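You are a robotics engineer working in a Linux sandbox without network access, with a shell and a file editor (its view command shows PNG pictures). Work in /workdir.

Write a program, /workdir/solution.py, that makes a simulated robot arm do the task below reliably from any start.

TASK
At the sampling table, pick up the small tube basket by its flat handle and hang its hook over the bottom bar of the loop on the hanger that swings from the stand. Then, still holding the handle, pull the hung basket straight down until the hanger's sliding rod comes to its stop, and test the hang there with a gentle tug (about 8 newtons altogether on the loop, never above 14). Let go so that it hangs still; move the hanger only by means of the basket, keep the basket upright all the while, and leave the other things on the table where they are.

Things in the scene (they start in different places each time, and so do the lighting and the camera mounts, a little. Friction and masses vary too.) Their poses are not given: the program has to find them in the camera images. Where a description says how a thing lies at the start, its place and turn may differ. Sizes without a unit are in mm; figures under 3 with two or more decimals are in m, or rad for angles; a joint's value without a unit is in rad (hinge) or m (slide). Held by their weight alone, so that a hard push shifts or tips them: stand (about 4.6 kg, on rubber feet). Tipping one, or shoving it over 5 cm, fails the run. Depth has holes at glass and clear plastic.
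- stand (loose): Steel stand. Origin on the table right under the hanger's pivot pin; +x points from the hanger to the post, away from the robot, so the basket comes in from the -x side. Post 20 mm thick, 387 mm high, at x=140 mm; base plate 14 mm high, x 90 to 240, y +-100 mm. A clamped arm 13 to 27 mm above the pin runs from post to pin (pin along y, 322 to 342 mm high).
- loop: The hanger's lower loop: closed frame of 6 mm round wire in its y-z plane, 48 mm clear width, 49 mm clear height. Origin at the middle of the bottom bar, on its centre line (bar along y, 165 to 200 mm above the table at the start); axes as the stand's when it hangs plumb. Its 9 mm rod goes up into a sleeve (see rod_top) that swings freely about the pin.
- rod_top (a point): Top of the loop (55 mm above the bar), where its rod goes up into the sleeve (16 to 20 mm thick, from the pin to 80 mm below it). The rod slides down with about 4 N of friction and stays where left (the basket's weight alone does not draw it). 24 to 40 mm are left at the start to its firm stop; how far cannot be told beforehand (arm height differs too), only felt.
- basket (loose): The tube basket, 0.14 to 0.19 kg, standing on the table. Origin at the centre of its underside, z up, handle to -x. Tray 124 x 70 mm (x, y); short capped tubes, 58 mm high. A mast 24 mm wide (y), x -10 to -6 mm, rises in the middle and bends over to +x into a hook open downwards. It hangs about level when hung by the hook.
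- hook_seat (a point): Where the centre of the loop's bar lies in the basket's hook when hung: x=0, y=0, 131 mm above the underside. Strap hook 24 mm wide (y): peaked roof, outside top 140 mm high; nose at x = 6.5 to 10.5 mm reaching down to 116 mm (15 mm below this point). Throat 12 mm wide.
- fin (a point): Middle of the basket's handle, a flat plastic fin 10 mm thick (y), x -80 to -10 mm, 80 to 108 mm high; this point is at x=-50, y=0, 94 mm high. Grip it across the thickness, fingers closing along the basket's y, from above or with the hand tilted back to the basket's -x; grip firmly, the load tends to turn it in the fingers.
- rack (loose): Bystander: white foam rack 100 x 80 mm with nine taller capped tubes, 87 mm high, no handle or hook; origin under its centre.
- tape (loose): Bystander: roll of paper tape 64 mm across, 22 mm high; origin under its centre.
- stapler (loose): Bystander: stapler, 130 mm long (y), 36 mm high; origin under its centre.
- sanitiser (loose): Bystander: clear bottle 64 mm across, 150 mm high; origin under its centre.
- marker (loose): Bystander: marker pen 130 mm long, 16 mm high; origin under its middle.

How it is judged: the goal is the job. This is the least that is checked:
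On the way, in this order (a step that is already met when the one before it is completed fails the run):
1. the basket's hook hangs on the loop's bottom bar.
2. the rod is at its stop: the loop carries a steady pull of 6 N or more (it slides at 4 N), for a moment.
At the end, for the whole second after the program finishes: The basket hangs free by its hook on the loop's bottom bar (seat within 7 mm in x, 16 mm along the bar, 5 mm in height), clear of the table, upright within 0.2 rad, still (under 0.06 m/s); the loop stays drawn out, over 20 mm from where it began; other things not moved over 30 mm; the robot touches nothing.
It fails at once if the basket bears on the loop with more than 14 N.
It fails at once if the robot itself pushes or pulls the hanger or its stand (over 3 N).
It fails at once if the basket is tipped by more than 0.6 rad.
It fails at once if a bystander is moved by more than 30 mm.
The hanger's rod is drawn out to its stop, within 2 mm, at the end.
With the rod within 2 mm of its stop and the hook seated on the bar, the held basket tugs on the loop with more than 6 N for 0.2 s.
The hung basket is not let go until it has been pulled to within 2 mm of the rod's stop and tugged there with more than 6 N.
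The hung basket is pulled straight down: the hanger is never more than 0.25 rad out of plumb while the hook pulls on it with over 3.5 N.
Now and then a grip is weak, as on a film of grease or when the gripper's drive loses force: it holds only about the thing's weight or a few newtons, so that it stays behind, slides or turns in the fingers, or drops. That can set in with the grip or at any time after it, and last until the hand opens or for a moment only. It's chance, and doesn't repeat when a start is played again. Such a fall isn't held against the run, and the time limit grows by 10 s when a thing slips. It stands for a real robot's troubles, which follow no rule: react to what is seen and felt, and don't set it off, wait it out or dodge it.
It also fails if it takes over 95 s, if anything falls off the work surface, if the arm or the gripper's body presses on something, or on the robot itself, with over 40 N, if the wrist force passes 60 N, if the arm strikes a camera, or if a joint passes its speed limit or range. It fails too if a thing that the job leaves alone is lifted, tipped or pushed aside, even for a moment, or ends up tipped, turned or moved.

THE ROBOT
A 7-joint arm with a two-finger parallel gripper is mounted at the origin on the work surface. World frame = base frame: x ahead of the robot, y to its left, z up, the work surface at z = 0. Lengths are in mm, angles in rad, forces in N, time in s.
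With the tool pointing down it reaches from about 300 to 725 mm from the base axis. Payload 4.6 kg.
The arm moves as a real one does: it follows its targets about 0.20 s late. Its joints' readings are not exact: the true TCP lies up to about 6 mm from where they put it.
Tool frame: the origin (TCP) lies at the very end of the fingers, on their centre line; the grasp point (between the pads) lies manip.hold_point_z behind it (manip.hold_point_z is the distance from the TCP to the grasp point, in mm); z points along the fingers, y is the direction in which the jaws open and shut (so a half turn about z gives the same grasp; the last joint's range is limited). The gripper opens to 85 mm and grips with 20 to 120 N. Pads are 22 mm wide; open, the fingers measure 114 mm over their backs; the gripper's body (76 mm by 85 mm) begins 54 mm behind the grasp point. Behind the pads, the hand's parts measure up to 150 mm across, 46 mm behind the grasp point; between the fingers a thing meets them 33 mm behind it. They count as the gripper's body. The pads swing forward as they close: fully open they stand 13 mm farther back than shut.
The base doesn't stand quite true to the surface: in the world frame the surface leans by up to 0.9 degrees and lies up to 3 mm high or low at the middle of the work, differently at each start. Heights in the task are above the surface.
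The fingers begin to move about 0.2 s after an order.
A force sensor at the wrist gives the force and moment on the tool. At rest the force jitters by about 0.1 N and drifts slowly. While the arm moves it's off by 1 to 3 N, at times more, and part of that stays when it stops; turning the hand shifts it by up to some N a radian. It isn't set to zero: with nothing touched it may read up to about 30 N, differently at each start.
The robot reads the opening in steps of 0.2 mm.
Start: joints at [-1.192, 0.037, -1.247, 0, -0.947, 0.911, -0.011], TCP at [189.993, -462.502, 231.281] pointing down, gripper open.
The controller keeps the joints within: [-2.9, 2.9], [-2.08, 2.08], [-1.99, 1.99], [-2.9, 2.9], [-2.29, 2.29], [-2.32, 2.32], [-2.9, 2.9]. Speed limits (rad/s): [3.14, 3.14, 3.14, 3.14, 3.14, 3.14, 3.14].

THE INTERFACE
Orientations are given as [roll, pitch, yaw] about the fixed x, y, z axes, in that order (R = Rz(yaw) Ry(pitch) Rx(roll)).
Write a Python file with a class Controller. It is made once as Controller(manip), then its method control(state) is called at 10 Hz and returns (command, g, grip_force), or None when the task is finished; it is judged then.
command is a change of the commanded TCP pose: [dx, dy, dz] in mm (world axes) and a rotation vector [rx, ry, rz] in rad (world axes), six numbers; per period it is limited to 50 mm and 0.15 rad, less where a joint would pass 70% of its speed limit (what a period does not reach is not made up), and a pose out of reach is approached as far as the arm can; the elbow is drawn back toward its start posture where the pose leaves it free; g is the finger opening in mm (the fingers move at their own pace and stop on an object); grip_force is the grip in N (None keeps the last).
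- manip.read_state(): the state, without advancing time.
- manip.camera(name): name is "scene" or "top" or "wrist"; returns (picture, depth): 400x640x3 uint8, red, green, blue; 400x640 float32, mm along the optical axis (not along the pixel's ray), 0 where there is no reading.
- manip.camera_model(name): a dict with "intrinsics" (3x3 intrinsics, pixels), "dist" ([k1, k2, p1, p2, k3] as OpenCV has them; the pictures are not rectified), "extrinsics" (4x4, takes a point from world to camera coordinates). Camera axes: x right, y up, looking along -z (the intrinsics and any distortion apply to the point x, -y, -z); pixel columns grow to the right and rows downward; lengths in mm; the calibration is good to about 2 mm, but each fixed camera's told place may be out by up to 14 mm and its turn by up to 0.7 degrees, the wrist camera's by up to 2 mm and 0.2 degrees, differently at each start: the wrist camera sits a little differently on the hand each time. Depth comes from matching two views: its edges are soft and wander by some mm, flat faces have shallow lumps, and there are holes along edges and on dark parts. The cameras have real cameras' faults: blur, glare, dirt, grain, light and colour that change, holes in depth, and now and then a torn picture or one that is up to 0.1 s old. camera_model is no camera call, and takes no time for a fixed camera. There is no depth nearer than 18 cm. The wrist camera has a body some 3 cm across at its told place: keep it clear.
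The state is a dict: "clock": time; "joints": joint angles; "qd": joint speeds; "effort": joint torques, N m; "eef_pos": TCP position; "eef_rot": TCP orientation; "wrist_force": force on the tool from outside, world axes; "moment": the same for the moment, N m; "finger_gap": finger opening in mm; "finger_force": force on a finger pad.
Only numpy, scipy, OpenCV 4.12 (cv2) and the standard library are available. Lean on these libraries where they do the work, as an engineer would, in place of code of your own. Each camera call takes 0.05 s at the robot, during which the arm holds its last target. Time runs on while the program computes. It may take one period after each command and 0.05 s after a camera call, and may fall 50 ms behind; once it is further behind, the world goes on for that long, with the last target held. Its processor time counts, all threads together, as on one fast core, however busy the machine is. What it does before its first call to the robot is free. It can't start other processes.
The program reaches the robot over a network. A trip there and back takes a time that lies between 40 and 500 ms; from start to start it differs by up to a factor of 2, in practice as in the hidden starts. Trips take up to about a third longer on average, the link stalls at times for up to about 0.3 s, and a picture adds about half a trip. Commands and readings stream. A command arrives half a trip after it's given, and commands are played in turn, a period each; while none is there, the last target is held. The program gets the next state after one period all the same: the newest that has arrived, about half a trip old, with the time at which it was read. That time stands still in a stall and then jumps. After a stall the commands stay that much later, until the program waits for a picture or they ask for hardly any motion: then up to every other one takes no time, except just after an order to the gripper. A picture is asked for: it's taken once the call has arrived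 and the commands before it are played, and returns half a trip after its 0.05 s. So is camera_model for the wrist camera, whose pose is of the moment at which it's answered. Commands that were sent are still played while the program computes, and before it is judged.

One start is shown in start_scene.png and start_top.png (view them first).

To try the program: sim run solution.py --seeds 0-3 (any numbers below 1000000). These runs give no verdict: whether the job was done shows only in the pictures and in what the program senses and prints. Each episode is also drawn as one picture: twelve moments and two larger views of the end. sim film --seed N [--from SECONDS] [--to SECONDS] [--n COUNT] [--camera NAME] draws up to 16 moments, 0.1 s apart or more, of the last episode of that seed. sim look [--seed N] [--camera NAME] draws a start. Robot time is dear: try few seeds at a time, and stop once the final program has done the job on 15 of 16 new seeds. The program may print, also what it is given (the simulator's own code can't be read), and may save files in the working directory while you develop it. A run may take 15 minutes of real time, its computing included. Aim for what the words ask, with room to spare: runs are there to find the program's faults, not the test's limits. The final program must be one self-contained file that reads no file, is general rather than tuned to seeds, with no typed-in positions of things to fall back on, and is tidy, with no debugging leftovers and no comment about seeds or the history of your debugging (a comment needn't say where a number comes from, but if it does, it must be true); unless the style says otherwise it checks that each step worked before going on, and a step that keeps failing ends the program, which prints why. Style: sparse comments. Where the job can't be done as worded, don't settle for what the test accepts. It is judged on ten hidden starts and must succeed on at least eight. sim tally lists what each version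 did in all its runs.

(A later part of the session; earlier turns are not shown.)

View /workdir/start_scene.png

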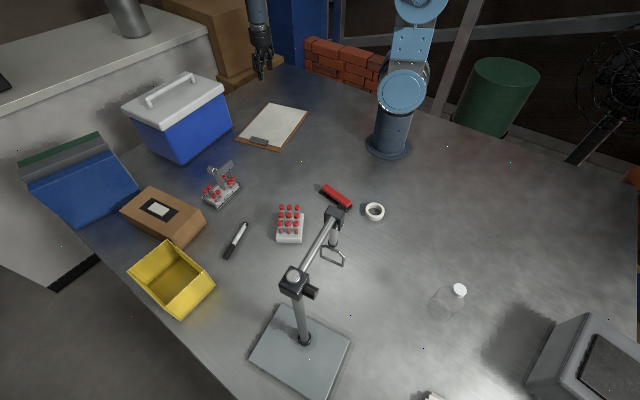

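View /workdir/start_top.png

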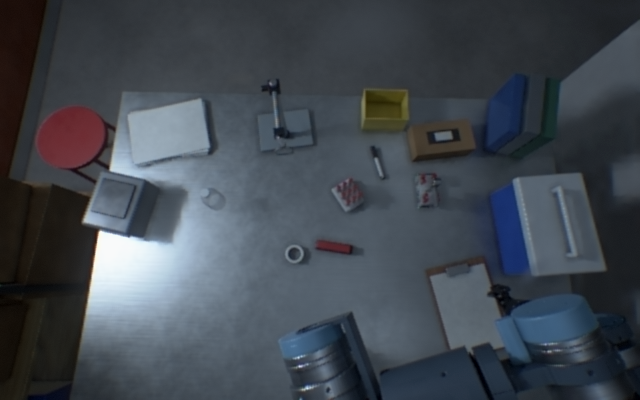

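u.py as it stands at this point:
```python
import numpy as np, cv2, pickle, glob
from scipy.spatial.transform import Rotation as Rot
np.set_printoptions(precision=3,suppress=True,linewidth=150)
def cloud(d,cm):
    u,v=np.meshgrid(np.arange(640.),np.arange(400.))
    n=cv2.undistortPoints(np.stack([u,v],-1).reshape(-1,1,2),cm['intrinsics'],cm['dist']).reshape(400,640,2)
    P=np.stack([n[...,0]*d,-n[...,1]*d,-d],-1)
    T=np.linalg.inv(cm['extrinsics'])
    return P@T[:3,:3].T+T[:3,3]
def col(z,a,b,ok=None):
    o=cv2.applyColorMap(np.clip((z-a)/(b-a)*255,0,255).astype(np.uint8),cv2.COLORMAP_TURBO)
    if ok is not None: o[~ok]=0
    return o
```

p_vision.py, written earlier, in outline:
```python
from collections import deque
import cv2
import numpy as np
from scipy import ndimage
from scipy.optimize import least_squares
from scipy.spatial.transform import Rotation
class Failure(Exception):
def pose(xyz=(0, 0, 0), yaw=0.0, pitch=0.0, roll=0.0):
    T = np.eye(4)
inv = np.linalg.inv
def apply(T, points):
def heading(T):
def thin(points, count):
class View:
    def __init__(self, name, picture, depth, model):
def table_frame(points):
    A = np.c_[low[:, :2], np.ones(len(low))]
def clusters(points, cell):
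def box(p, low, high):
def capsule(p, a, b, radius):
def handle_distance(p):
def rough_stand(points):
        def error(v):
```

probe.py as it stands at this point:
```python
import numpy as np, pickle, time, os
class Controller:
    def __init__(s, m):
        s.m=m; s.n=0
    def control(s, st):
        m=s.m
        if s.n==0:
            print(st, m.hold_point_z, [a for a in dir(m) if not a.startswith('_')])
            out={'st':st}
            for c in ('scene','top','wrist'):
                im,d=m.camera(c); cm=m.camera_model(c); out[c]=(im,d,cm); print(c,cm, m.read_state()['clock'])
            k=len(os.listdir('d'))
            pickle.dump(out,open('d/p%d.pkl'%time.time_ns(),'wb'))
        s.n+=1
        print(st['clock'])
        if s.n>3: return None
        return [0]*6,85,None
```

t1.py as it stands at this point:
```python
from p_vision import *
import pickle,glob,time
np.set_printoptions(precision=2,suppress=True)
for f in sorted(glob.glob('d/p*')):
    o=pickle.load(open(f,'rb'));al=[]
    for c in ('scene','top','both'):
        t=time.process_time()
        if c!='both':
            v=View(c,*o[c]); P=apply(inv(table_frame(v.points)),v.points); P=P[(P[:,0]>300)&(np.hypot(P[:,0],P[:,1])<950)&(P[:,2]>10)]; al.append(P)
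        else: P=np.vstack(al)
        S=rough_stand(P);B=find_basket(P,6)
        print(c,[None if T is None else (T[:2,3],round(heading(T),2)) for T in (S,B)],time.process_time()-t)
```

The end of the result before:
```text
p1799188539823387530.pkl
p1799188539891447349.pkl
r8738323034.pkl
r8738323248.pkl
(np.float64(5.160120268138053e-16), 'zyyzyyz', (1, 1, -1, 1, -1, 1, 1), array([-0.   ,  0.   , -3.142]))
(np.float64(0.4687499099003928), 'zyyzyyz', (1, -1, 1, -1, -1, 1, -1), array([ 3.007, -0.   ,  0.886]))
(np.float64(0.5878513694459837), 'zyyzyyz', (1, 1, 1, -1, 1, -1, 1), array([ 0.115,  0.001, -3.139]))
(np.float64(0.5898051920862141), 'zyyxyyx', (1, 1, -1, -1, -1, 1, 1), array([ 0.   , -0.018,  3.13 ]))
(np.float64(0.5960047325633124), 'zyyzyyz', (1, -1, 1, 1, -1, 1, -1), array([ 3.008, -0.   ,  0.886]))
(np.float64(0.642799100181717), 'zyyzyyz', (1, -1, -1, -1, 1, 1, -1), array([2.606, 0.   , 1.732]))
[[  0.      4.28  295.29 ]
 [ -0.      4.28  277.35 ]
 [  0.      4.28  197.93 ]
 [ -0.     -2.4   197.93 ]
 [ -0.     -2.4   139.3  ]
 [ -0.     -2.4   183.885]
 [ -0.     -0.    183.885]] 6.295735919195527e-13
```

```bash
cd /workdir; cat > kin2.py <<'E'
from u import *
AX=np.array([[0,0,1],[0,1,0],[0,-1,0],[0,0,1],[0,-1,0],[0,1,0],[0,0,1.]])
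L=np.array([[0,12.84,295.29],[0,0,277.35],[0,0,395.86],[0,-7.2,0],[0,0,139.3],[0,0,367.77],[0,0,0]])/1000
q0=np.array([-1.192,0.037,-1.247,0,-0.947,0.911,-0.011]); lim=np.array([2.9,2.08,1.99,2.9,2.29,2.32,2.9])
def fk(q):
    R=np.eye(3);p=np.zeros(3);a=[];o=[]
    for i in range(7):
        a.append(R@AX[i]);o.append(p); R=R@cv2.Rodrigues(AX[i]*q[i])[0]; p=p+R@L[i]
    a=np.array(a);o=np.array(o)
    return p,R@np.diag([-1,-1,1.]),np.vstack([np.cross(a,p-o).T,a.T]),o
if __name__=='__main__':
  for f in sorted(glob.glob('d/r*')):
    S=pickle.load(open(f,'rb'))['st']; print(f)
    for i in range(0,min(len(S)-1,135),3):
        st=S[i][0];q=st['joints'];p,R,J,o=fk(q); n=np.linalg.svd(J)[2][-1]; n*=np.sign(n[2])
        print(i,q.round(2),'d',round(np.linalg.norm(o[5]-o[1])*1000),'n.dq %.4f n.e %.3f'%(n@(S[i+1][0]['joints']-q),n@(q0-q)),n.round(2),(st['eef_pos']-S[max(i-3,0)][2][:3,3]).round())
E
python3 kin2.py; python3 -c "
from u import *
o=pickle.load(open('d/r8738323248.pkl','rb'))['cam']
r=[]
for i in (2,5,6,9):
    n,st,im,d,cm,_=o[i]; r.append(np.hstack([im[...,::-1],col(cloud(d,cm)[...,2],-20,300 if i<6 else 150,d>0)]))
cv2.imwrite('m.png',np.vstack(r))"
```

View /workdir/m.png

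```text
d/r8738323034.pkl
0 [-1.19  0.04 -1.25  0.   -0.95  0.91 -0.01] d 585 n.dq -0.0000 n.e -0.000 [-0.    0.23  0.4   0.   -0.7  -0.54  0.  ] [-1. -1. -0.]
3 [-1.19  0.03 -1.25  0.   -0.95  0.91 -0.02] d 584 n.dq 0.0002 n.e 0.000 [-0.    0.23  0.4   0.   -0.7  -0.54  0.  ] [-0. -1.  1.]
6 [-1.19 -0.01 -1.29  0.03 -0.96  0.88 -0.08] d 574 n.dq -0.0001 n.e -0.000 [-0.    0.23  0.39  0.   -0.7  -0.55  0.  ] [-2. -2.  0.]
9 [-1.2  -0.09 -1.36  0.11 -0.98  0.82 -0.22] d 552 n.dq -0.0001 n.e -0.001 [-0.01  0.24  0.38  0.   -0.7  -0.56  0.  ] [-4. -4. -0.]
12 [-1.21 -0.19 -1.46  0.23 -1.01  0.75 -0.44] d 526 n.dq -0.0003 n.e -0.006 [-0.03  0.24  0.37  0.01 -0.7  -0.57  0.  ] [-6. -5. -1.]
15 [-1.24 -0.26 -1.54  0.38 -1.04  0.7  -0.72] d 503 n.dq -0.0003 n.e -0.014 [-0.05  0.25  0.35  0.01 -0.69 -0.58 -0.  ] [-7. -6. -1.]
18 [-1.25 -0.27 -1.61  0.53 -1.05  0.68 -1.01] d 489 n.dq -0.0001 n.e -0.024 [-0.06  0.25  0.34  0.01 -0.69 -0.59 -0.01] [-7. -6. -1.]
21 [-1.24 -0.23 -1.63  0.65 -1.04  0.69 -1.28] d 488 n.dq -0.0007 n.e -0.031 [-0.07  0.25  0.33  0.01 -0.69 -0.59 -0.01] [-7. -6. -0.]
24 [-1.2  -0.17 -1.62  0.73 -1.03  0.71 -1.48] d 495 n.dq -0.0003 n.e -0.026 [-0.08  0.25  0.32  0.01 -0.69 -0.59 -0.01] [-5. -4. -1.]
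27 [-1.17 -0.12 -1.6   0.77 -1.02  0.73 -1.6 ] d 504 n.dq -0.0008 n.e -0.019 [-0.08  0.25  0.32  0.01 -0.7  -0.59 -0.01] [-3. -2. -0.]
30 [-1.16 -0.12 -1.61  0.79 -1.01  0.72 -1.62] d 503 n.dq 0.0001 n.e -0.017 [-0.08  0.25  0.32  0.01 -0.7  -0.59 -0.01] [-0. -1.  0.]
33 [-1.13 -0.32 -1.78  0.79 -1.07  0.61 -1.52] d 451 n.dq 0.0139 n.e -0.062 [-0.09  0.27  0.3   0.01 -0.69 -0.6  -0.03] [ 1. -8.  2.]
36 [-1.01 -0.63 -1.96  0.75 -1.34  0.23 -1.24] d 366 n.dq 0.1634 n.e -0.340 [-0.05  0.33  0.29  0.01 -0.63 -0.63 -0.07] [  6. -22.   2.]
39 [-0.59 -0.73 -1.97  0.49 -1.63 -0.28 -0.71] d 314 n.dq 0.0391 n.e -0.775 [ 0.    0.37  0.26  0.01 -0.58 -0.68 -0.05] [  1. -56. -13.]
42 [-0.01 -0.75 -1.97  0.05 -1.65 -0.4  -0.06] d 301 n.dq 0.0066 n.e -0.825 [ 0.    0.37  0.25  0.   -0.57 -0.69 -0.01] [ -12. -108.  -31.]
45 [ 0.47 -0.7  -1.96 -0.32 -1.66 -0.38  0.51] d 309 n.dq 0.0020 n.e -0.855 [-0.01  0.37  0.25 -0.01 -0.57 -0.69  0.04] [ -12. -122.  -32.]
48 [ 0.58 -0.68 -1.96 -0.4  -1.67 -0.36  0.64] d 312 n.dq 0.0002 n.e -0.859 [-0.01  0.37  0.25 -0.01 -0.57 -0.69  0.04] [ -11. -112.  -30.]
51 [ 0.59 -0.68 -1.96 -0.4  -1.67 -0.36  0.65] d 313 n.dq 0.0001 n.e -0.859 [-0.01  0.37  0.25 -0.01 -0.57 -0.69  0.04] [ -11. -112.  -30.]
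54 [ 0.59 -0.68 -1.96 -0.4  -1.67 -0.36  0.65] d 313 n.dq 0.0000 n.e -0.859 [-0.01  0.37  0.25 -0.01 -0.57 -0.69  0.04] [ -11. -112.  -30.]
57 [ 0.64 -0.65 -1.97 -0.45 -1.74 -0.47  0.71] d 304 n.dq 0.1948 n.e -0.979 [-0.02  0.37  0.23 -0.01 -0.56 -0.7   0.05] [ -10. -112.  -30.]
60 [ 0.72 -0.46 -1.99 -0.63 -2.1  -0.99  0.94] d 278 n.dq 0.1039 n.e -1.651 [-0.1   0.35  0.13 -0.02 -0.52 -0.76  0.06] [ -15. -126.  -33.]
63 [ 0.73 -0.41 -1.99 -0.67 -2.18 -1.12  0.99] d 275 n.dq 0.0065 n.e -1.838 [-0.11  0.34  0.11 -0.03 -0.52 -0.77  0.06] [ -13. -123.  -33.]
66 [ 0.73 -0.4  -1.99 -0.67 -2.19 -1.13  0.99] d 274 n.dq 0.0008 n.e -1.851 [-0.11  0.34  0.11 -0.03 -0.52 -0.77  0.06] [ -14. -123.  -33.]
69 [ 0.62 -0.44 -1.98 -0.58 -2.17 -1.15  0.82] d 271 n.dq -0.0009 n.e -1.857 [-0.1   0.34  0.11 -0.02 -0.52 -0.77  0.05] [ -14. -124.  -35.]
72 [ 0.2  -0.48 -1.95 -0.2  -2.15 -1.17  0.24] d 264 n.dq 0.0006 n.e -1.929 [-0.04  0.34  0.11 -0.   -0.53 -0.77  0.01] [-27. -88. -54.]
75 [-0.29 -0.43 -1.9   0.2  -2.18 -1.12 -0.41] d 272 n.dq -0.0096 n.e -2.022 [ 0.04  0.34  0.11 -0.   -0.54 -0.77 -0.01] [-39. -20. -73.]
78 [-0.74 -0.19 -1.71  0.46 -2.19 -0.91 -1.04] d 327 n.dq -0.0599 n.e -1.969 [ 0.08  0.31  0.14 -0.   -0.56 -0.75 -0.01] [-38.  19. -75.]
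81 [-0.97  0.08 -1.4   0.5  -2.09 -0.57 -1.38] d 411 n.dq -0.0642 n.e -1.672 [ 0.06  0.31  0.24 -0.01 -0.6  -0.69  0.02] [-37.  15. -74.]
84 [-1.03  0.19 -1.26  0.5  -1.96 -0.33 -1.49] d 455 n.dq -0.0413 n.e -1.432 [ 0.04  0.32  0.31 -0.   -0.62 -0.65  0.03] [-38.   6. -74.]
87 [-1.02  0.18 -1.34  0.5  -1.84 -0.27 -1.52] d 450 n.dq -0.0498 n.e -1.300 [ 0.03  0.32  0.32 -0.   -0.62 -0.64  0.02] [-44.  -4. -53.]
90 [-1.    0.15 -1.44  0.49 -1.72 -0.22 -1.54] d 442 n.dq -0.0452 n.e -1.165 [ 0.02  0.32  0.32 -0.   -0.63 -0.63  0.01] [-39.  -0. -71.]
d/r8738323248.pkl
0 [-1.19  0.04 -1.25  0.   -0.95  0.91 -0.01] d 585 n.dq -0.0001 n.e -0.000 [-0.    0.23  0.4   0.   -0.7  -0.54  0.  ] [-3. -1. -0.]
3 [-1.19  0.03 -1.26  0.   -0.95  0.9  -0.01] d 583 n.dq 0.0001 n.e 0.001 [-0.    0.23  0.39  0.   -0.7  -0.54  0.  ] [-0. -1.  0.]
6 [-1.14 -0.08 -1.36  0.04 -0.96  0.8  -0.04] d 557 n.dq -0.0002 n.e -0.001 [-0.    0.23  0.38  0.   -0.7  -0.56  0.  ] [-7. -3. -0.]
9 [-1.05 -0.27 -1.55  0.1  -0.96  0.6  -0.11] d 508 n.dq -0.0002 n.e -0.010 [-0.01  0.24  0.36  0.   -0.7  -0.58 -0.  ] [-12.  -5.  -1.]
12 [-0.95 -0.44 -1.75  0.17 -0.94  0.38 -0.22] d 459 n.dq -0.0006 n.e -0.023 [-0.03  0.24  0.34  0.01 -0.69 -0.59 -0.01] [-16.  -6.  -2.]
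15 [-0.88 -0.53 -1.89  0.25 -0.9   0.21 -0.34] d 426 n.dq 0.0070 n.e -0.042 [-0.05  0.25  0.32  0.02 -0.69 -0.6  -0.03] [-9. -3. -1.]
18 [-0.86 -0.55 -1.93  0.28 -0.89  0.14 -0.39] d 417 n.dq 0.0096 n.e -0.065 [-0.06  0.25  0.32  0.03 -0.68 -0.6  -0.04] [-2. -1.  1.]
21 [-0.83 -0.6  -1.95  0.29 -0.95  0.1  -0.4 ] d 403 n.dq 0.0331 n.e -0.110 [-0.06  0.27  0.32  0.04 -0.67 -0.61 -0.05] [-0. -5.  1.]
24 [-0.74 -0.66 -1.97  0.29 -1.1   0.   -0.4 ] d 378 n.dq 0.0547 n.e -0.229 [-0.05  0.3   0.31  0.04 -0.65 -0.62 -0.05] [  0. -11.   1.]
27 [-0.56 -0.72 -1.97  0.25 -1.26 -0.13 -0.34] d 353 n.dq 0.0394 n.e -0.384 [-0.04  0.33  0.31  0.03 -0.62 -0.64 -0.05] [  0. -14.   1.]
30 [-0.28 -0.73 -1.97  0.15 -1.34 -0.21 -0.2 ] d 341 n.dq 0.0083 n.e -0.475 [-0.02  0.34  0.3   0.02 -0.61 -0.65 -0.03] [ -1. -19.  -1.]
33 [ 0.04 -0.69 -1.96  0.03 -1.33 -0.23 -0.03] d 346 n.dq 0.0013 n.e -0.505 [-0.    0.34  0.3   0.   -0.61 -0.65 -0.  ] [ -2. -17.  -1.]
36 [ 0.26 -0.61 -1.92 -0.05 -1.28 -0.23  0.07] d 364 n.dq 0.0002 n.e -0.521 [ 0.01  0.33  0.31 -0.01 -0.62 -0.64  0.01] [ -2. -14.  -0.]
39 [ 0.37 -0.54 -1.89 -0.07 -1.23 -0.22  0.1 ] d 380 n.dq -0.0005 n.e -0.524 [ 0.01  0.31  0.32 -0.01 -0.63 -0.63  0.01] [-2. -9. -0.]
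42 [ 0.4  -0.52 -1.87 -0.08 -1.22 -0.21  0.11] d 387 n.dq -0.0001 n.e -0.523 [ 0.01  0.31  0.32 -0.01 -0.64 -0.63  0.01] [-0. -2.  0.]
45 [ 0.4  -0.51 -1.87 -0.08 -1.21 -0.21  0.11] d 387 n.dq -0.0001 n.e -0.523 [ 0.01  0.31  0.32 -0.01 -0.64 -0.63  0.01] [ 0. -0.  0.]
48 [ 0.4  -0.51 -1.87 -0.08 -1.21 -0.21  0.11] d 388 n.dq -0.0000 n.e -0.523 [ 0.01  0.31  0.32 -0.01 -0.64 -0.63  0.01] [ 0. -0.  0.]
51 [ 0.4  -0.52 -1.88 -0.08 -1.21 -0.22  0.11] d 386 n.dq 0.0203 n.e -0.525 [ 0.01  0.31  0.32 -0.01 -0.64 -0.63  0.01] [0. 0. 0.]
54 [ 0.47 -0.53 -1.97 -0.2  -1.35 -0.57  0.24] d 343 n.dq 0.1634 n.e -0.865 [ 0.03  0.35  0.3  -0.05 -0.61 -0.65  0.06] [-1. -3. -0.]
57 [ 0.53 -0.48 -1.99 -0.32 -1.49 -0.82  0.38] d 324 n.dq 0.0152 n.e -1.263 [ 0.06  0.36  0.26 -0.11 -0.58 -0.65  0.14] [-0. -3. -1.]
60 [ 0.53 -0.48 -1.99 -0.33 -1.5  -0.84  0.39] d 322 n.dq 0.0015 n.e -1.297 [ 0.06  0.36  0.26 -0.12 -0.58 -0.65  0.15] [-1. -2. -1.]
63 [ 0.53 -0.48 -1.99 -0.33 -1.5  -0.85  0.39] d 321 n.dq 0.0042 n.e -1.301 [ 0.06  0.36  0.26 -0.12 -0.58 -0.66  0.15] [-1. -3. -1.]
66 [ 0.46 -0.5  -1.99 -0.27 -1.56 -0.87  0.32] d 312 n.dq 0.0058 n.e -1.295 [ 0.05  0.37  0.26 -0.09 -0.57 -0.67  0.12] [-0.  1. -2.]
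69 [ 0.24 -0.56 -1.99 -0.1  -1.65 -0.89  0.13] d 297 n.dq 0.0009 n.e -1.257 [ 0.01  0.38  0.25 -0.03 -0.56 -0.69  0.04] [ 1.  6. -4.]
72 [-0.12 -0.6  -1.98  0.16 -1.73 -0.86 -0.17] d 290 n.dq 0.0014 n.e -1.263 [-0.01  0.38  0.23  0.03 -0.56 -0.7  -0.04] [ 2. 11. -4.]
75 [-0.49 -0.58 -1.93  0.33 -1.77 -0.78 -0.4 ] d 302 n.dq 0.0001 n.e -1.292 [ 0.01  0.37  0.23  0.02 -0.56 -0.7  -0.05] [ 4. 15. -2.]
78 [-0.72 -0.48 -1.83  0.37 -1.75 -0.7  -0.47] d 332 n.dq -0.0072 n.e -1.278 [ 0.01  0.35  0.25  0.01 -0.58 -0.69 -0.03] [ 3. 15. -1.]
81 [-0.83 -0.37 -1.73  0.34 -1.68 -0.6  -0.46] d 367 n.dq -0.0372 n.e -1.192 [ 0.01  0.34  0.28  0.01 -0.61 -0.67 -0.02] [ 3. 14. -2.]
84 [-0.88 -0.32 -1.67  0.29 -1.57 -0.48 -0.42] d 395 n.dq -0.0388 n.e -1.043 [-0.    0.33  0.3   0.01 -0.62 -0.64 -0.01] [ 1.  7. -2.]
87 [-0.89 -0.31 -1.69  0.28 -1.48 -0.41 -0.41] d 403 n.dq -0.0337 n.e -0.923 [-0.01  0.32  0.31  0.01 -0.63 -0.63 -0.01] [-1. -1.  0.]
90 [-0.88 -0.28 -1.77  0.29 -1.37 -0.41 -0.44] d 396 n.dq -0.0155 n.e -0.842 [-0.02  0.32  0.31  0.02 -0.63 -0.63 -0.02] [-4. -1.  8.]
93 [-0.88 -0.28 -1.79  0.29 -1.33 -0.4  -0.44] d 395 n.dq -0.0094 n.e -0.802 [-0.02  0.31  0.32  0.02 -0.64 -0.63 -0.03] [-1. -3. -1.]
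96 [-0.87 -0.29 -1.81  0.29 -1.3  -0.37 -0.44] d 395 n.dq -0.0027 n.e -0.764 [-0.03  0.31  0.32  0.02 -0.64 -0.63 -0.03] [-1. -2. -1.]
99 [-0.92 -0.27 -1.83  0.35 -1.28 -0.37 -0.55] d 393 n.dq -0.0029 n.e -0.758 [-0.03  0.31  0.31  0.02 -0.64 -0.63 -0.04] [-1. -2.  4.]
102 [-1.02 -0.19 -1.87  0.5  -1.24 -0.36 -0.8 ] d 392 n.dq 0.0005 n.e -0.772 [-0.05  0.31  0.31  0.03 -0.64 -0.62 -0.05] [ 1. -0.  5.]
105 [-1.02 -0.15 -1.87  0.52 -1.21 -0.36 -0.85] d 396 n.dq 0.0002 n.e -0.772 [-0.05  0.31  0.31  0.03 -0.65 -0.62 -0.06] [-3. -2.  1.]
108 [-1.   -0.08 -1.86  0.54 -1.17 -0.37 -0.86] d 405 n.dq 0.0001 n.e -0.768 [-0.05  0.3   0.31  0.03 -0.65 -0.62 -0.06] [-4. -1.  3.]
111 [-0.99 -0.04 -1.85  0.55 -1.14 -0.38 -0.87] d 411 n.dq 0.0001 n.e -0.763 [-0.06  0.29  0.31  0.03 -0.66 -0.62 -0.06] [-2. -2.  0.]
114 [-0.99 -0.03 -1.85  0.55 -1.13 -0.38 -0.88] d 412 n.dq -0.0000 n.e -0.762 [-0.06  0.29  0.31  0.03 -0.66 -0.62 -0.06] [-1. -3. -1.]
117 [-0.99 -0.03 -1.85  0.55 -1.13 -0.38 -0.88] d 412 n.dq -0.0000 n.e -0.762 [-0.06  0.29  0.31  0.03 -0.66 -0.62 -0.06] [-1. -3. -1.]
120 [-0.99 -0.03 -1.85  0.55 -1.13 -0.38 -0.88] d 412 n.dq 0.0000 n.e -0.762 [-0.06  0.29  0.31  0.03 -0.66 -0.62 -0.06] [-1. -3. -1.]
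123 [-0.99 -0.03 -1.85  0.55 -1.13 -0.38 -0.88] d 412 n.dq 0.0000 n.e -0.762 [-0.06  0.29  0.31  0.03 -0.66 -0.62 -0.06] [-1. -3. -1.]
126 [-0.99 -0.03 -1.85  0.55 -1.13 -0.38 -0.88] d 412 n.dq -0.0000 n.e -0.762 [-0.06  0.29  0.31  0.03 -0.66 -0.62 -0.06] [-1. -3. -1.]
129 [-0.99 -0.03 -1.85  0.55 -1.13 -0.38 -0.88] d 412 n.dq 0.0000 n.e -0.762 [-0.06  0.29  0.31  0.03 -0.66 -0.62 -0.06] [-1. -3. -1.]
132 [-0.99 -0.03 -1.85  0.55 -1.14 -0.38 -0.87] d 413 n.dq 0.0001 n.e -0.761 [-0.06  0.29  0.31  0.03 -0.66 -0.62 -0.05] [-1. -3. -1.]
```

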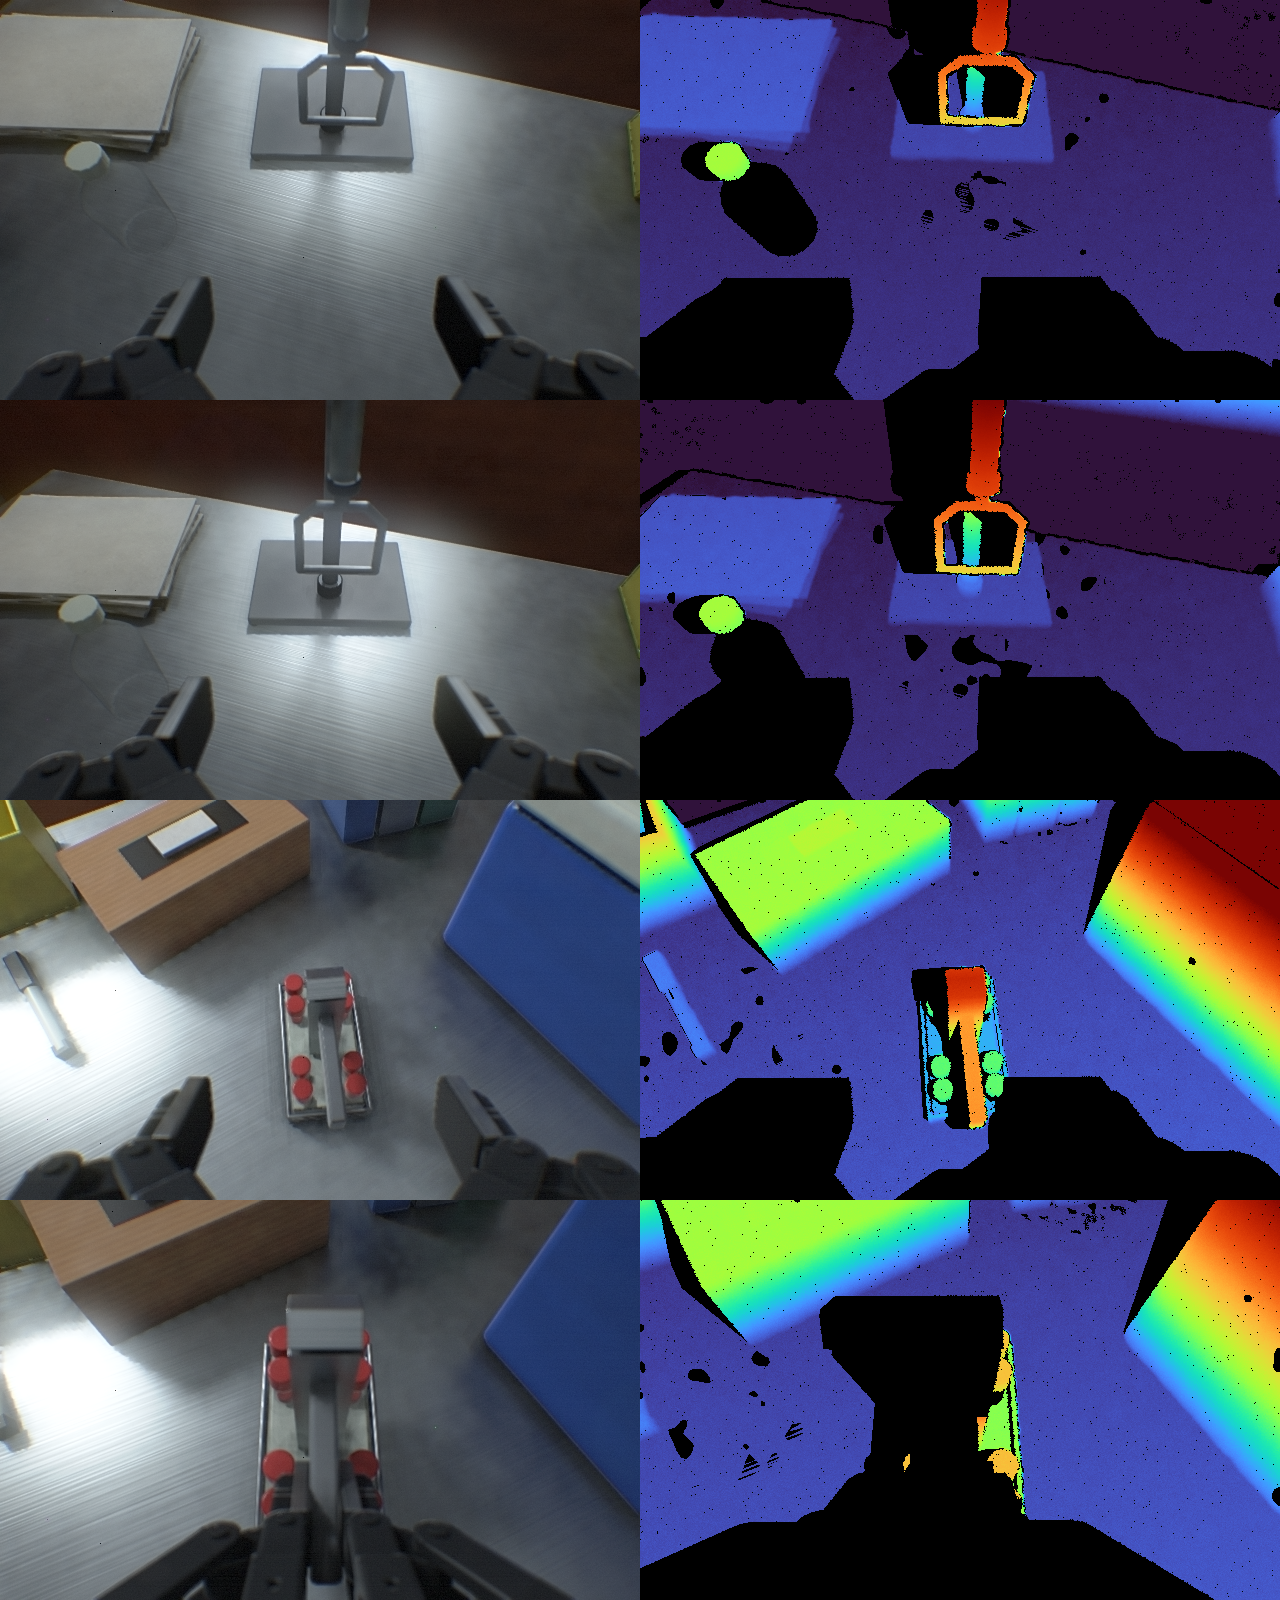

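```bash
cd /workdir; cat > t2.py <<'E'
from u import *
from p_vision import *
L=pickle.load(open('d/r8738323248.pkl','rb')); o=L['cam']
def plot(P,i,j,lo,hi,s):
    w,h=[int((b-a)*s) for a,b in zip(lo,hi)]; im=np.full((h,w,3),255,np.uint8)
    for g in range(-400,500,10):
        c=(150,150,255) if g==0 else (170,)*3 if g%50==0 else (225,)*3
        cv2.line(im,(int((g-lo[0])*s),0),(int((g-lo[0])*s),h),c);cv2.line(im,(0,int((hi[1]-g)*s)),(w,int((hi[1]-g)*s)),c)
    u=((P[:,i]-lo[0])*s).astype(int);v=((hi[1]-P[:,j])*s).astype(int);k=(u>=0)&(u<w-1)&(v>=0)&(v<h-1)
    for a in (0,1):
      for b in (0,1): im[v[k]+a,u[k]+b]=0
    return im
def pts(c):
    v=View(c[0],c[2],c[3],c[4]); W=table_frame(v.points); print(c[0],W[2]); return apply(inv(W),v.points),v.picture[v.depth>0]
o0=pickle.load(open('d/r8738323034.pkl','rb'))['cam']
P,_=pts(o0[0]); P=P[(P[:,0]>350)&(np.hypot(P[:,0],P[:,1])<1000)]; S=rough_stand(P); p=apply(inv(S),P); p=p[abs(p[:,1])<50]
a=plot(p,0,2,(-50,200),(150,400),3); b=plot(p[p[:,2]>300],0,1,(-50,-100),(150,100),3)
P,_=pts(o[2]); p=apply(inv(pose((668.6,238.9,0),.3056)),P); p=p[(abs(p[:,1])<50)&(abs(p[:,0])<50)&(p[:,2]>100)]
c=plot(p,1,2,(-60,160),(60,280),5); d=plot(p,0,2,(-60,160),(60,280),5)
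P,C=pts(o[6]); B=find_basket(P,3); p=apply(inv(B),P); k=(abs(p[:,1])<50)&(abs(p[:,0])<90)&(p[:,2]>5); p=p[k];C=C[k].astype(float)
e=plot(p,0,2,(-85,0),(65,150),4); f=plot(p[p[:,2]>50],0,1,(-85,-75),(65,75),4)
cv2.imwrite('m.png',np.vstack([np.hstack([a,c,e]),np.hstack([b,d,f])]))
for i,(st,r,T,_) in enumerate(L['st']):
    if i>112 and i%2==0: print(i,st['clock'],st['eef_pos'][2].round(2),T[2,3].round(2),st['wrist_force'].round(2),st['moment'],round(st['finger_gap'],1),round(st['finger_force']))
E
python3 t2.py
```

View /workdir/m.png

```text
scene [-0.006  0.017  1.    11.308]
wrist [-0.02  -0.007  1.     6.245]
wrist [-0.021  0.003  1.     6.273]
114 12.85 76.53 77.5 [  2.12 -12.93  -5.78] [ 0.338  0.491 -0.141] 45.0 0
116 13.25 76.36 77.5 [  1.96 -13.15  -5.85] [ 0.339  0.503 -0.14 ] 45.0 0
118 13.4583 76.34 77.5 [  2.2  -13.08  -5.99] [ 0.338  0.502 -0.148] 25.4 0
120 13.6583 76.57 77.5 [  1.71 -13.21  -5.66] [ 0.372  0.497 -0.174] 8.8 97
122 13.85 76.57 77.5 [  1.72 -13.24  -5.81] [ 0.384  0.491 -0.167] 8.8 97
124 14.0583 76.56 77.5 [  1.89 -13.19  -5.96] [ 0.386  0.499 -0.165] 8.8 97
126 14.2583 76.57 77.5 [  1.74 -13.52  -5.75] [ 0.369  0.491 -0.165] 8.8 97
128 14.4583 76.58 77.5 [  1.76 -13.27  -5.97] [ 0.373  0.505 -0.161] 8.8 97
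130 14.8583 76.58 85.02 [  1.88 -13.31  -5.78] [ 0.386  0.508 -0.165] 8.8 97
132 15.0667 78.04 101.94 [  2.09 -13.23  -7.74] [ 0.455  0.777 -0.142] 8.8 97
134 15.2667 89.13 115.51 [  1.75 -12.56  -7.89] [ 0.464  0.776 -0.149] 8.8 97
136 15.4583 104.25 117.49 [  1.84 -13.34  -7.59] [ 0.454  0.759 -0.141] 8.8 97
138 15.6667 113.93 117.49 [  1.78 -13.22  -7.95] [ 0.452  0.758 -0.143] 8.8 97
140 15.8583 116.69 117.49 [  1.78 -13.28  -7.64] [ 0.442  0.744 -0.15 ] 8.8 97
142 16.0667 116.61 117.49 [  1.76 -13.29  -7.95] [ 0.47   0.759 -0.154] 8.8 97
144 16.2667 116.41 117.49 [  1.78 -13.23  -7.73] [ 0.465  0.76  -0.133] 8.8 97
146 16.4583 116.36 118.61 [  1.84 -13.45  -7.83] [ 0.459  0.755 -0.138] 8.8 97
148 16.8833 116.51 127.17 [  2.02 -13.5   -7.9 ] [ 0.461  0.759 -0.141] 8.8 97
150 17.0833 119.27 142.33 [  1.86 -13.39  -8.36] [ 0.477  0.789 -0.136] 8.8 97
152 17.2833 130.57 160.62 [  2.44 -13.56  -8.16] [ 0.463  0.776 -0.145] 8.8 97
154 17.4833 146.6 177.84 [  2.51 -13.19  -8.23] [ 0.455  0.77  -0.144] 8.8 97
156 17.675 163.54 190.06 [  1.78 -13.48  -7.75] [ 0.451  0.762 -0.14 ] 8.8 97
158 17.8833 179.72 194.47 [  2.71 -13.1   -7.08] [ 0.451  0.75  -0.148] 8.8 97
160 18.075 189.33 194.47 [  2.49 -12.8   -7.19] [ 0.46   0.745 -0.147] 8.8 97
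162 18.2833 193.68 194.47 [  2.16 -13.32  -7.32] [ 0.452  0.755 -0.144] 8.8 97
164 18.475 193.51 194.47 [  2.01 -13.37  -7.55] [ 0.461  0.766 -0.145] 8.8 97
166 18.675 193.36 194.47 [  2.01 -13.39  -8.  ] [ 0.46   0.766 -0.14 ] 8.8 97
168 18.875 193.33 194.47 [  1.89 -13.39  -7.86] [ 0.456  0.769 -0.141] 8.8 97
170 19.2917 193.31 194.07 [  2.18 -13.27  -7.94] [ 0.461  0.763 -0.143] 8.8 97
172 19.4917 193.13 193.67 [  2.3  -13.38  -7.69] [ 0.457  0.763 -0.15 ] 8.8 97
174 19.6917 192.8 193.27 [  1.97 -13.54  -7.49] [ 0.453  0.759 -0.143] 8.8 97
176 19.8833 192.41 192.87 [  2.19 -13.33  -7.77] [ 0.454  0.769 -0.15 ] 8.8 97
178 20.0833 191.99 192.47 [  1.91 -13.34  -7.72] [ 0.464  0.764 -0.152] 8.8 97
180 20.2833 191.57 192.07 [  1.85 -13.29  -7.81] [ 0.461  0.771 -0.142] 8.8 97
182 20.4833 191.17 191.67 [  2.08 -13.31  -7.98] [ 0.469  0.765 -0.14 ] 8.8 97
184 20.6833 190.75 191.27 [  2.12 -13.37  -7.53] [ 0.458  0.767 -0.139] 8.8 97
186 20.8833 190.38 190.87 [  1.94 -13.51  -7.68] [ 0.465  0.767 -0.152] 8.8 97
188 21.0833 190.02 190.47 [  1.95 -13.34  -7.71] [ 0.456  0.768 -0.144] 8.8 97
190 21.2833 189.6 190.47 [  2.23 -13.38  -7.68] [ 0.456  0.764 -0.146] 8.8 97
192 21.4917 189.36 190.47 [  1.98 -13.28  -7.74] [ 0.459  0.771 -0.15 ] 8.8 97
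194 21.6917 189.35 190.47 [  2.   -13.02  -7.5 ] [ 0.451  0.768 -0.142] 8.8 97
196 21.8917 189.36 190.47 [  2.07 -13.36  -7.81] [ 0.467  0.756 -0.145] 8.8 97
198 22.0833 189.37 190.47 [  2.07 -13.19  -7.69] [ 0.465  0.762 -0.143] 8.8 97
200 22.2833 189.39 189.47 [  2.1  -13.35  -7.65] [ 0.458  0.764 -0.133] 8.8 97
202 22.4833 188.99 188.47 [  2.27 -13.33  -7.51] [ 0.457  0.759 -0.147] 8.8 97
204 22.6833 187.99 187.47 [  2.2  -13.42  -7.35] [ 0.454  0.754 -0.139] 8.8 97
206 22.8833 187.03 186.47 [  2.09 -13.01  -7.51] [ 0.457  0.755 -0.138] 8.8 97
208 23.0917 186.02 185.47 [  1.95 -13.    -7.75] [ 0.454  0.762 -0.132] 8.8 97
210 23.2917 185.02 184.47 [  2.19 -13.24  -7.36] [ 0.467  0.765 -0.15 ] 8.8 97
212 23.4833 184.1 183.47 [  2.04 -13.28  -7.43] [ 0.445  0.763 -0.146] 8.8 97
214 23.6917 183.1 182.47 [  2.19 -13.07  -7.7 ] [ 0.455  0.761 -0.144] 8.8 97
216 23.8917 182.1 181.47 [  2.26 -13.28  -7.56] [ 0.461  0.764 -0.139] 8.8 97
218 24.0917 181.27 180.47 [  2.13 -13.09  -7.57] [ 0.459  0.765 -0.143] 8.8 97
220 24.2833 180.18 180.47 [  2.06 -13.29  -7.41] [ 0.465  0.756 -0.141] 8.8 97
222 24.4833 179.46 180.47 [  2.17 -13.1   -7.62] [ 0.46   0.758 -0.14 ] 8.8 97
224 24.6917 179.34 180.47 [  2.04 -13.16  -7.74] [ 0.454  0.757 -0.138] 8.8 97
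226 24.8833 179.31 180.47 [  2.06 -13.3   -7.54] [ 0.461  0.756 -0.152] 8.8 97
228 25.0833 179.28 180.47 [  2.36 -13.01  -7.46] [ 0.465  0.756 -0.136] 8.8 97
230 25.2917 179.11 178.47 [  2.26 -13.13  -7.5 ] [ 0.461  0.765 -0.137] 8.8 97
232 25.4917 178.37 176.47 [  2.1  -13.32  -7.8 ] [ 0.46   0.762 -0.141] 8.8 97
234 25.6833 177.12 174.47 [  2.21 -13.38  -7.59] [ 0.454  0.775 -0.139] 8.8 97
236 25.8833 174.97 172.47 [  2.24 -13.14  -7.77] [ 0.465  0.775 -0.136] 8.8 97
238 26.0917 172.81 170.47 [  2.43 -13.38  -7.49] [ 0.451  0.762 -0.141] 8.8 97
240 26.2833 170.82 168.47 [  2.16 -13.29  -7.69] [ 0.454  0.759 -0.14 ] 8.8 97
242 26.4833 168.86 166.47 [  2.15 -13.17  -7.62] [ 0.459  0.758 -0.146] 8.8 97
244 26.6917 166.78 164.47 [  1.7  -13.35  -7.25] [ 0.459  0.755 -0.142] 8.8 97
246 26.8917 164.76 162.47 [  1.76 -13.24  -7.42] [ 0.454  0.77  -0.14 ] 8.8 97
248 27.0833 162.86 160.47 [  2.1  -13.42  -7.58] [ 0.462  0.762 -0.141] 8.8 97
250 27.2917 160.79 160.47 [  2.16 -13.14  -7.73] [ 0.461  0.761 -0.145] 8.8 97
252 27.4917 159.55 160.47 [  1.88 -13.13  -7.73] [ 0.458  0.76  -0.156] 8.8 97
254 27.6833 159.35 160.47 [  1.84 -13.31  -7.52] [ 0.453  0.761 -0.146] 8.8 97
256 27.8833 159.32 160.47 [  2.34 -13.12  -7.57] [ 0.458  0.764 -0.145] 8.8 97
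258 28.0917 159.33 160.47 [  1.93 -13.23  -7.55] [ 0.461  0.759 -0.149] 8.8 97
```

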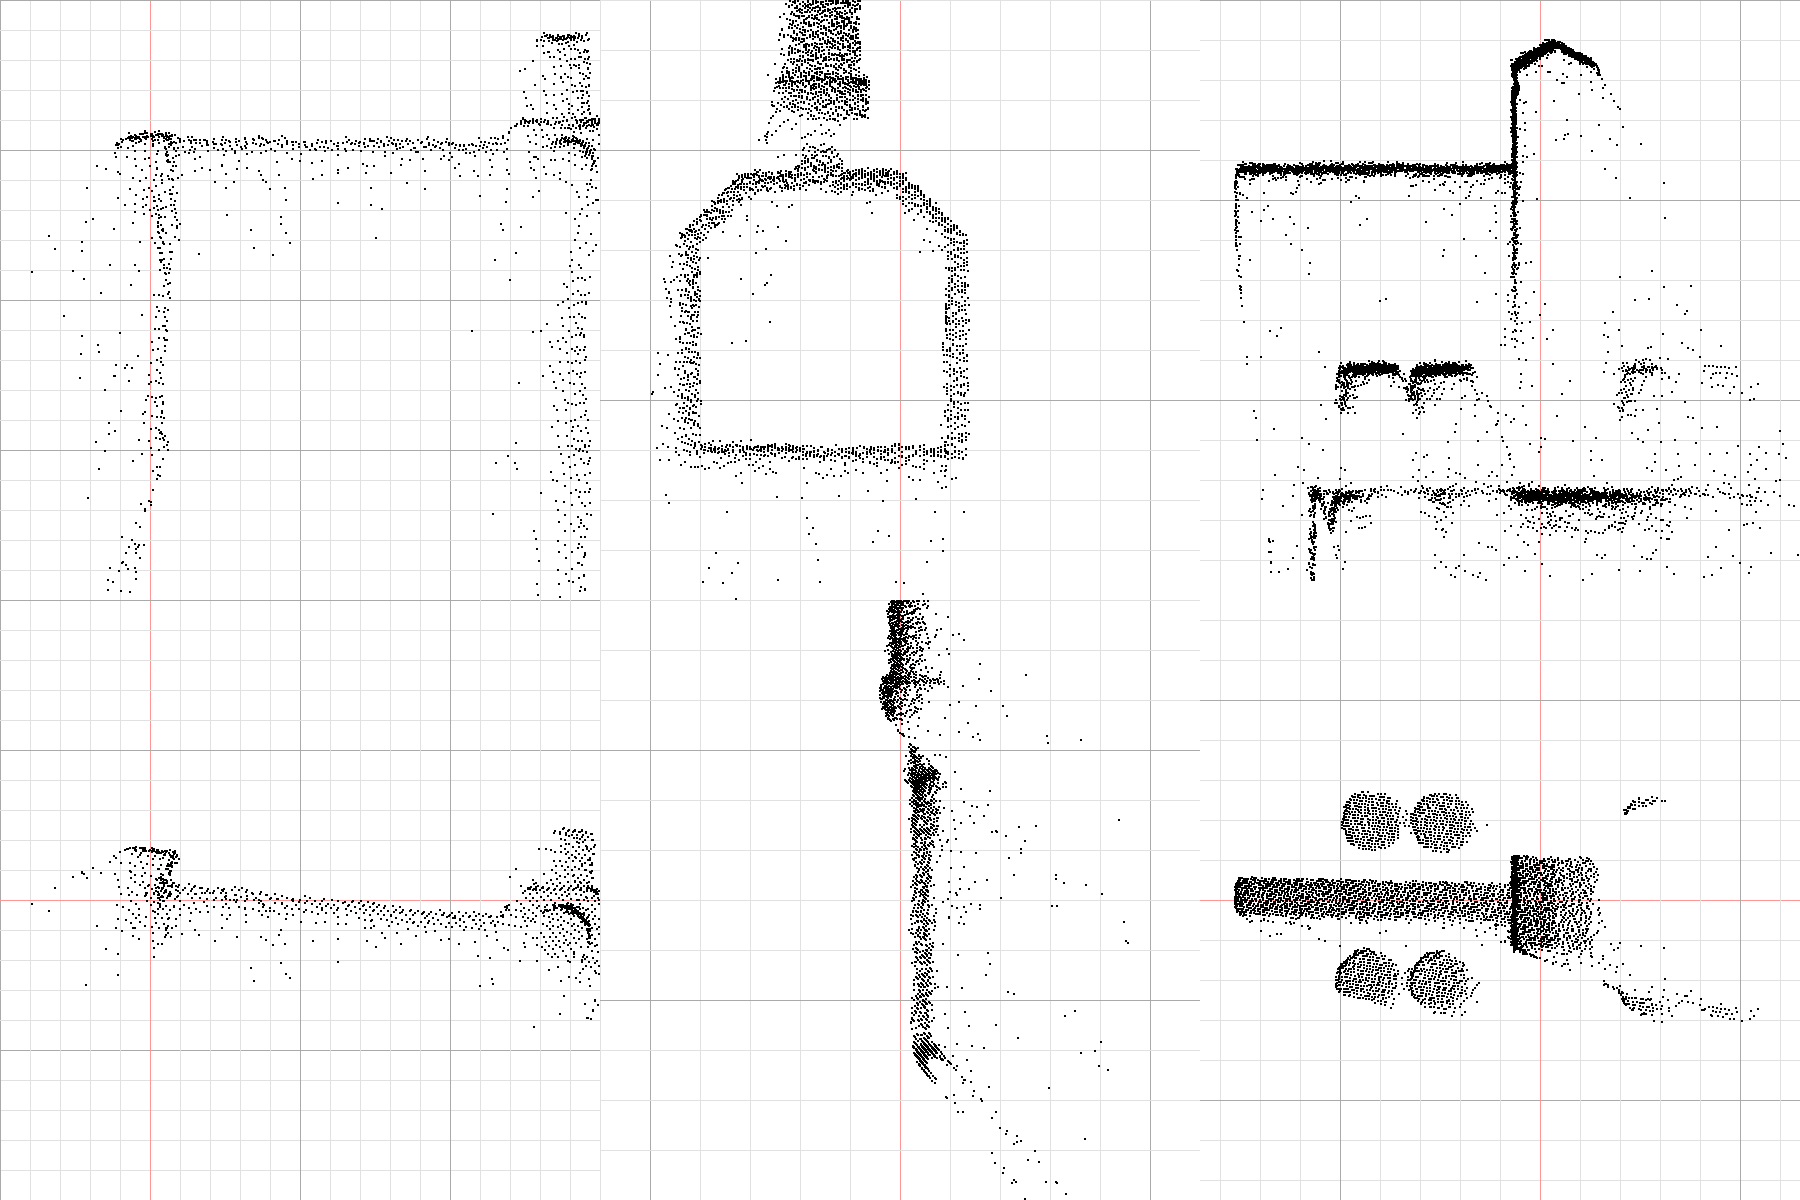

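```bash
cd /workdir; cat > probe.py <<'E'
import pickle, time
class Controller:
    def __init__(s, m): s.m=m
    def control(s, st):
        out={c:(*s.m.camera(c),s.m.camera_model(c)) for c in ('scene','top')}
        n='d/p%d.pkl'%time.time_ns(); print(n); pickle.dump(out,open(n,'wb'))
E
sim run probe.py --seeds 10,11,12,14,15,17,23,24,28,29 | grep -E "seed.*ran|d/p" | paste - -; sed -i 's/950/1000/; s/(T\[:2,3\],round(heading(T),2))/(T[:2,3].round(),int(np.hypot(*T[:2,3])),float(round(heading(T),2)))/; s/,.both.)/)/; s/print(c,/print(f[-12:],c,/' t1.py; OMP_NUM_THREADS=1 python3 t1.py
```

```text
seed 10: ran (1.6 s)	    d/p1799216152559035583.pkl
seed 11: ran (1.62 s)	    d/p1799216152287554089.pkl
seed 12: ran (1.69 s)	    d/p1799216152739031262.pkl
seed 14: ran (1.6 s)	    d/p1799216152705218338.pkl
seed 15: ran (1.67 s)	    d/p1799216157332125047.pkl
seed 17: ran (1.59 s)	    d/p1799216157295937462.pkl
seed 23: ran (1.62 s)	    d/p1799216157412216355.pkl
seed 24: ran (1.62 s)	    d/p1799216157765951368.pkl
seed 28: ran (1.65 s)	    d/p1799216162236811236.pkl
seed 29: ran (1.68 s)	    d/p1799216162097571206.pkl
23387530.pkl scene [(array([575., 149.]), 594, -0.2), None] 0.07273628799999998
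23387530.pkl top [(array([579., 149.]), 598, -0.28), (array([ 530., -197.]), 565, 0.57)] 0.065191271
91447349.pkl scene [(array([691., 225.]), 727, 0.31), (array([ 550., -420.]), 691, -0.5)] 0.051049668999999964
91447349.pkl top [(array([671., 241.]), 712, 0.3), (array([ 535., -400.]), 667, -0.5)] 0.04874606800000003
87554089.pkl scene [(array([661.,  89.]), 666, -0.19), (array([ 387., -306.]), 493, -0.18)] 0.049989669000000014
87554089.pkl top [(array([650.,  95.]), 657, -0.26), (array([ 378., -296.]), 479, -0.22)] 0.04446256399999993
59035583.pkl scene [(array([675., 218.]), 708, -0.18), (array([ 464., -143.]), 485, 0.07)] 0.04686828600000004
59035583.pkl top [(array([667., 212.]), 700, -0.21), (array([ 460., -143.]), 481, 0.22)] 0.037105108
05218338.pkl scene [(array([548.,  77.]), 553, 0.24), None] 0.038915350000000015
05218338.pkl top [(array([548.,  81.]), 554, 0.25), (array([506., -32.]), 507, 0.03)] 0.04094706100000001
39031262.pkl scene [(array([494., 244.]), 551, -0.16), (array([ 538., -193.]), 571, 0.28)] 0.0464009259999999
39031262.pkl top [(array([492., 257.]), 555, -0.19), (array([ 535., -184.]), 565, 0.21)] 0.0420893739999999
95937462.pkl scene [(array([556.,  87.]), 562, -0.06), (array([536., 442.]), 694, -0.07)] 0.043277024
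95937462.pkl top [(array([529.,  95.]), 537, -0.08), None] 0.03452277700000006
32125047.pkl scene [(array([499., 173.]), 528, -0.28), (array([ 459., -116.]), 473, 0.02)] 0.04980718800000017
32125047.pkl top [(array([504., 172.]), 532, -0.25), (array([ 471., -116.]), 485, 0.12)] 0.04213369300000003
12216355.pkl scene [(array([668., 176.]), 690, -0.22), (array([ 438., -169.]), 469, -0.24)] 0.04601899599999992
12216355.pkl top [None, (array([ 445., -184.]), 481, -0.25)] 0.03246895500000013
65951368.pkl scene [(array([505., 234.]), 556, 0.04), (array([ 600., -160.]), 621, -0.1)] 0.04960211800000014
65951368.pkl top [(array([488., 247.]), 547, 0.0), (array([ 586., -150.]), 604, -0.06)] 0.04320188199999997
97571206.pkl scene [(array([496., 195.]), 532, -0.12), (array([ 539., -193.]), 572, -0.31)] 0.06040975600000009
97571206.pkl top [(array([480., 203.]), 521, -0.12), (array([ 529., -186.]), 561, -0.31)] 0.04669834399999995
36811236.pkl scene [(array([536., 343.]), 635, -0.26), (array([ 560., -151.]), 579, 0.46)] 0.04386414299999997
36811236.pkl top [(array([530., 342.]), 630, -0.27), (array([ 563., -152.]), 583, 0.4)] 0.044650923999999925
```

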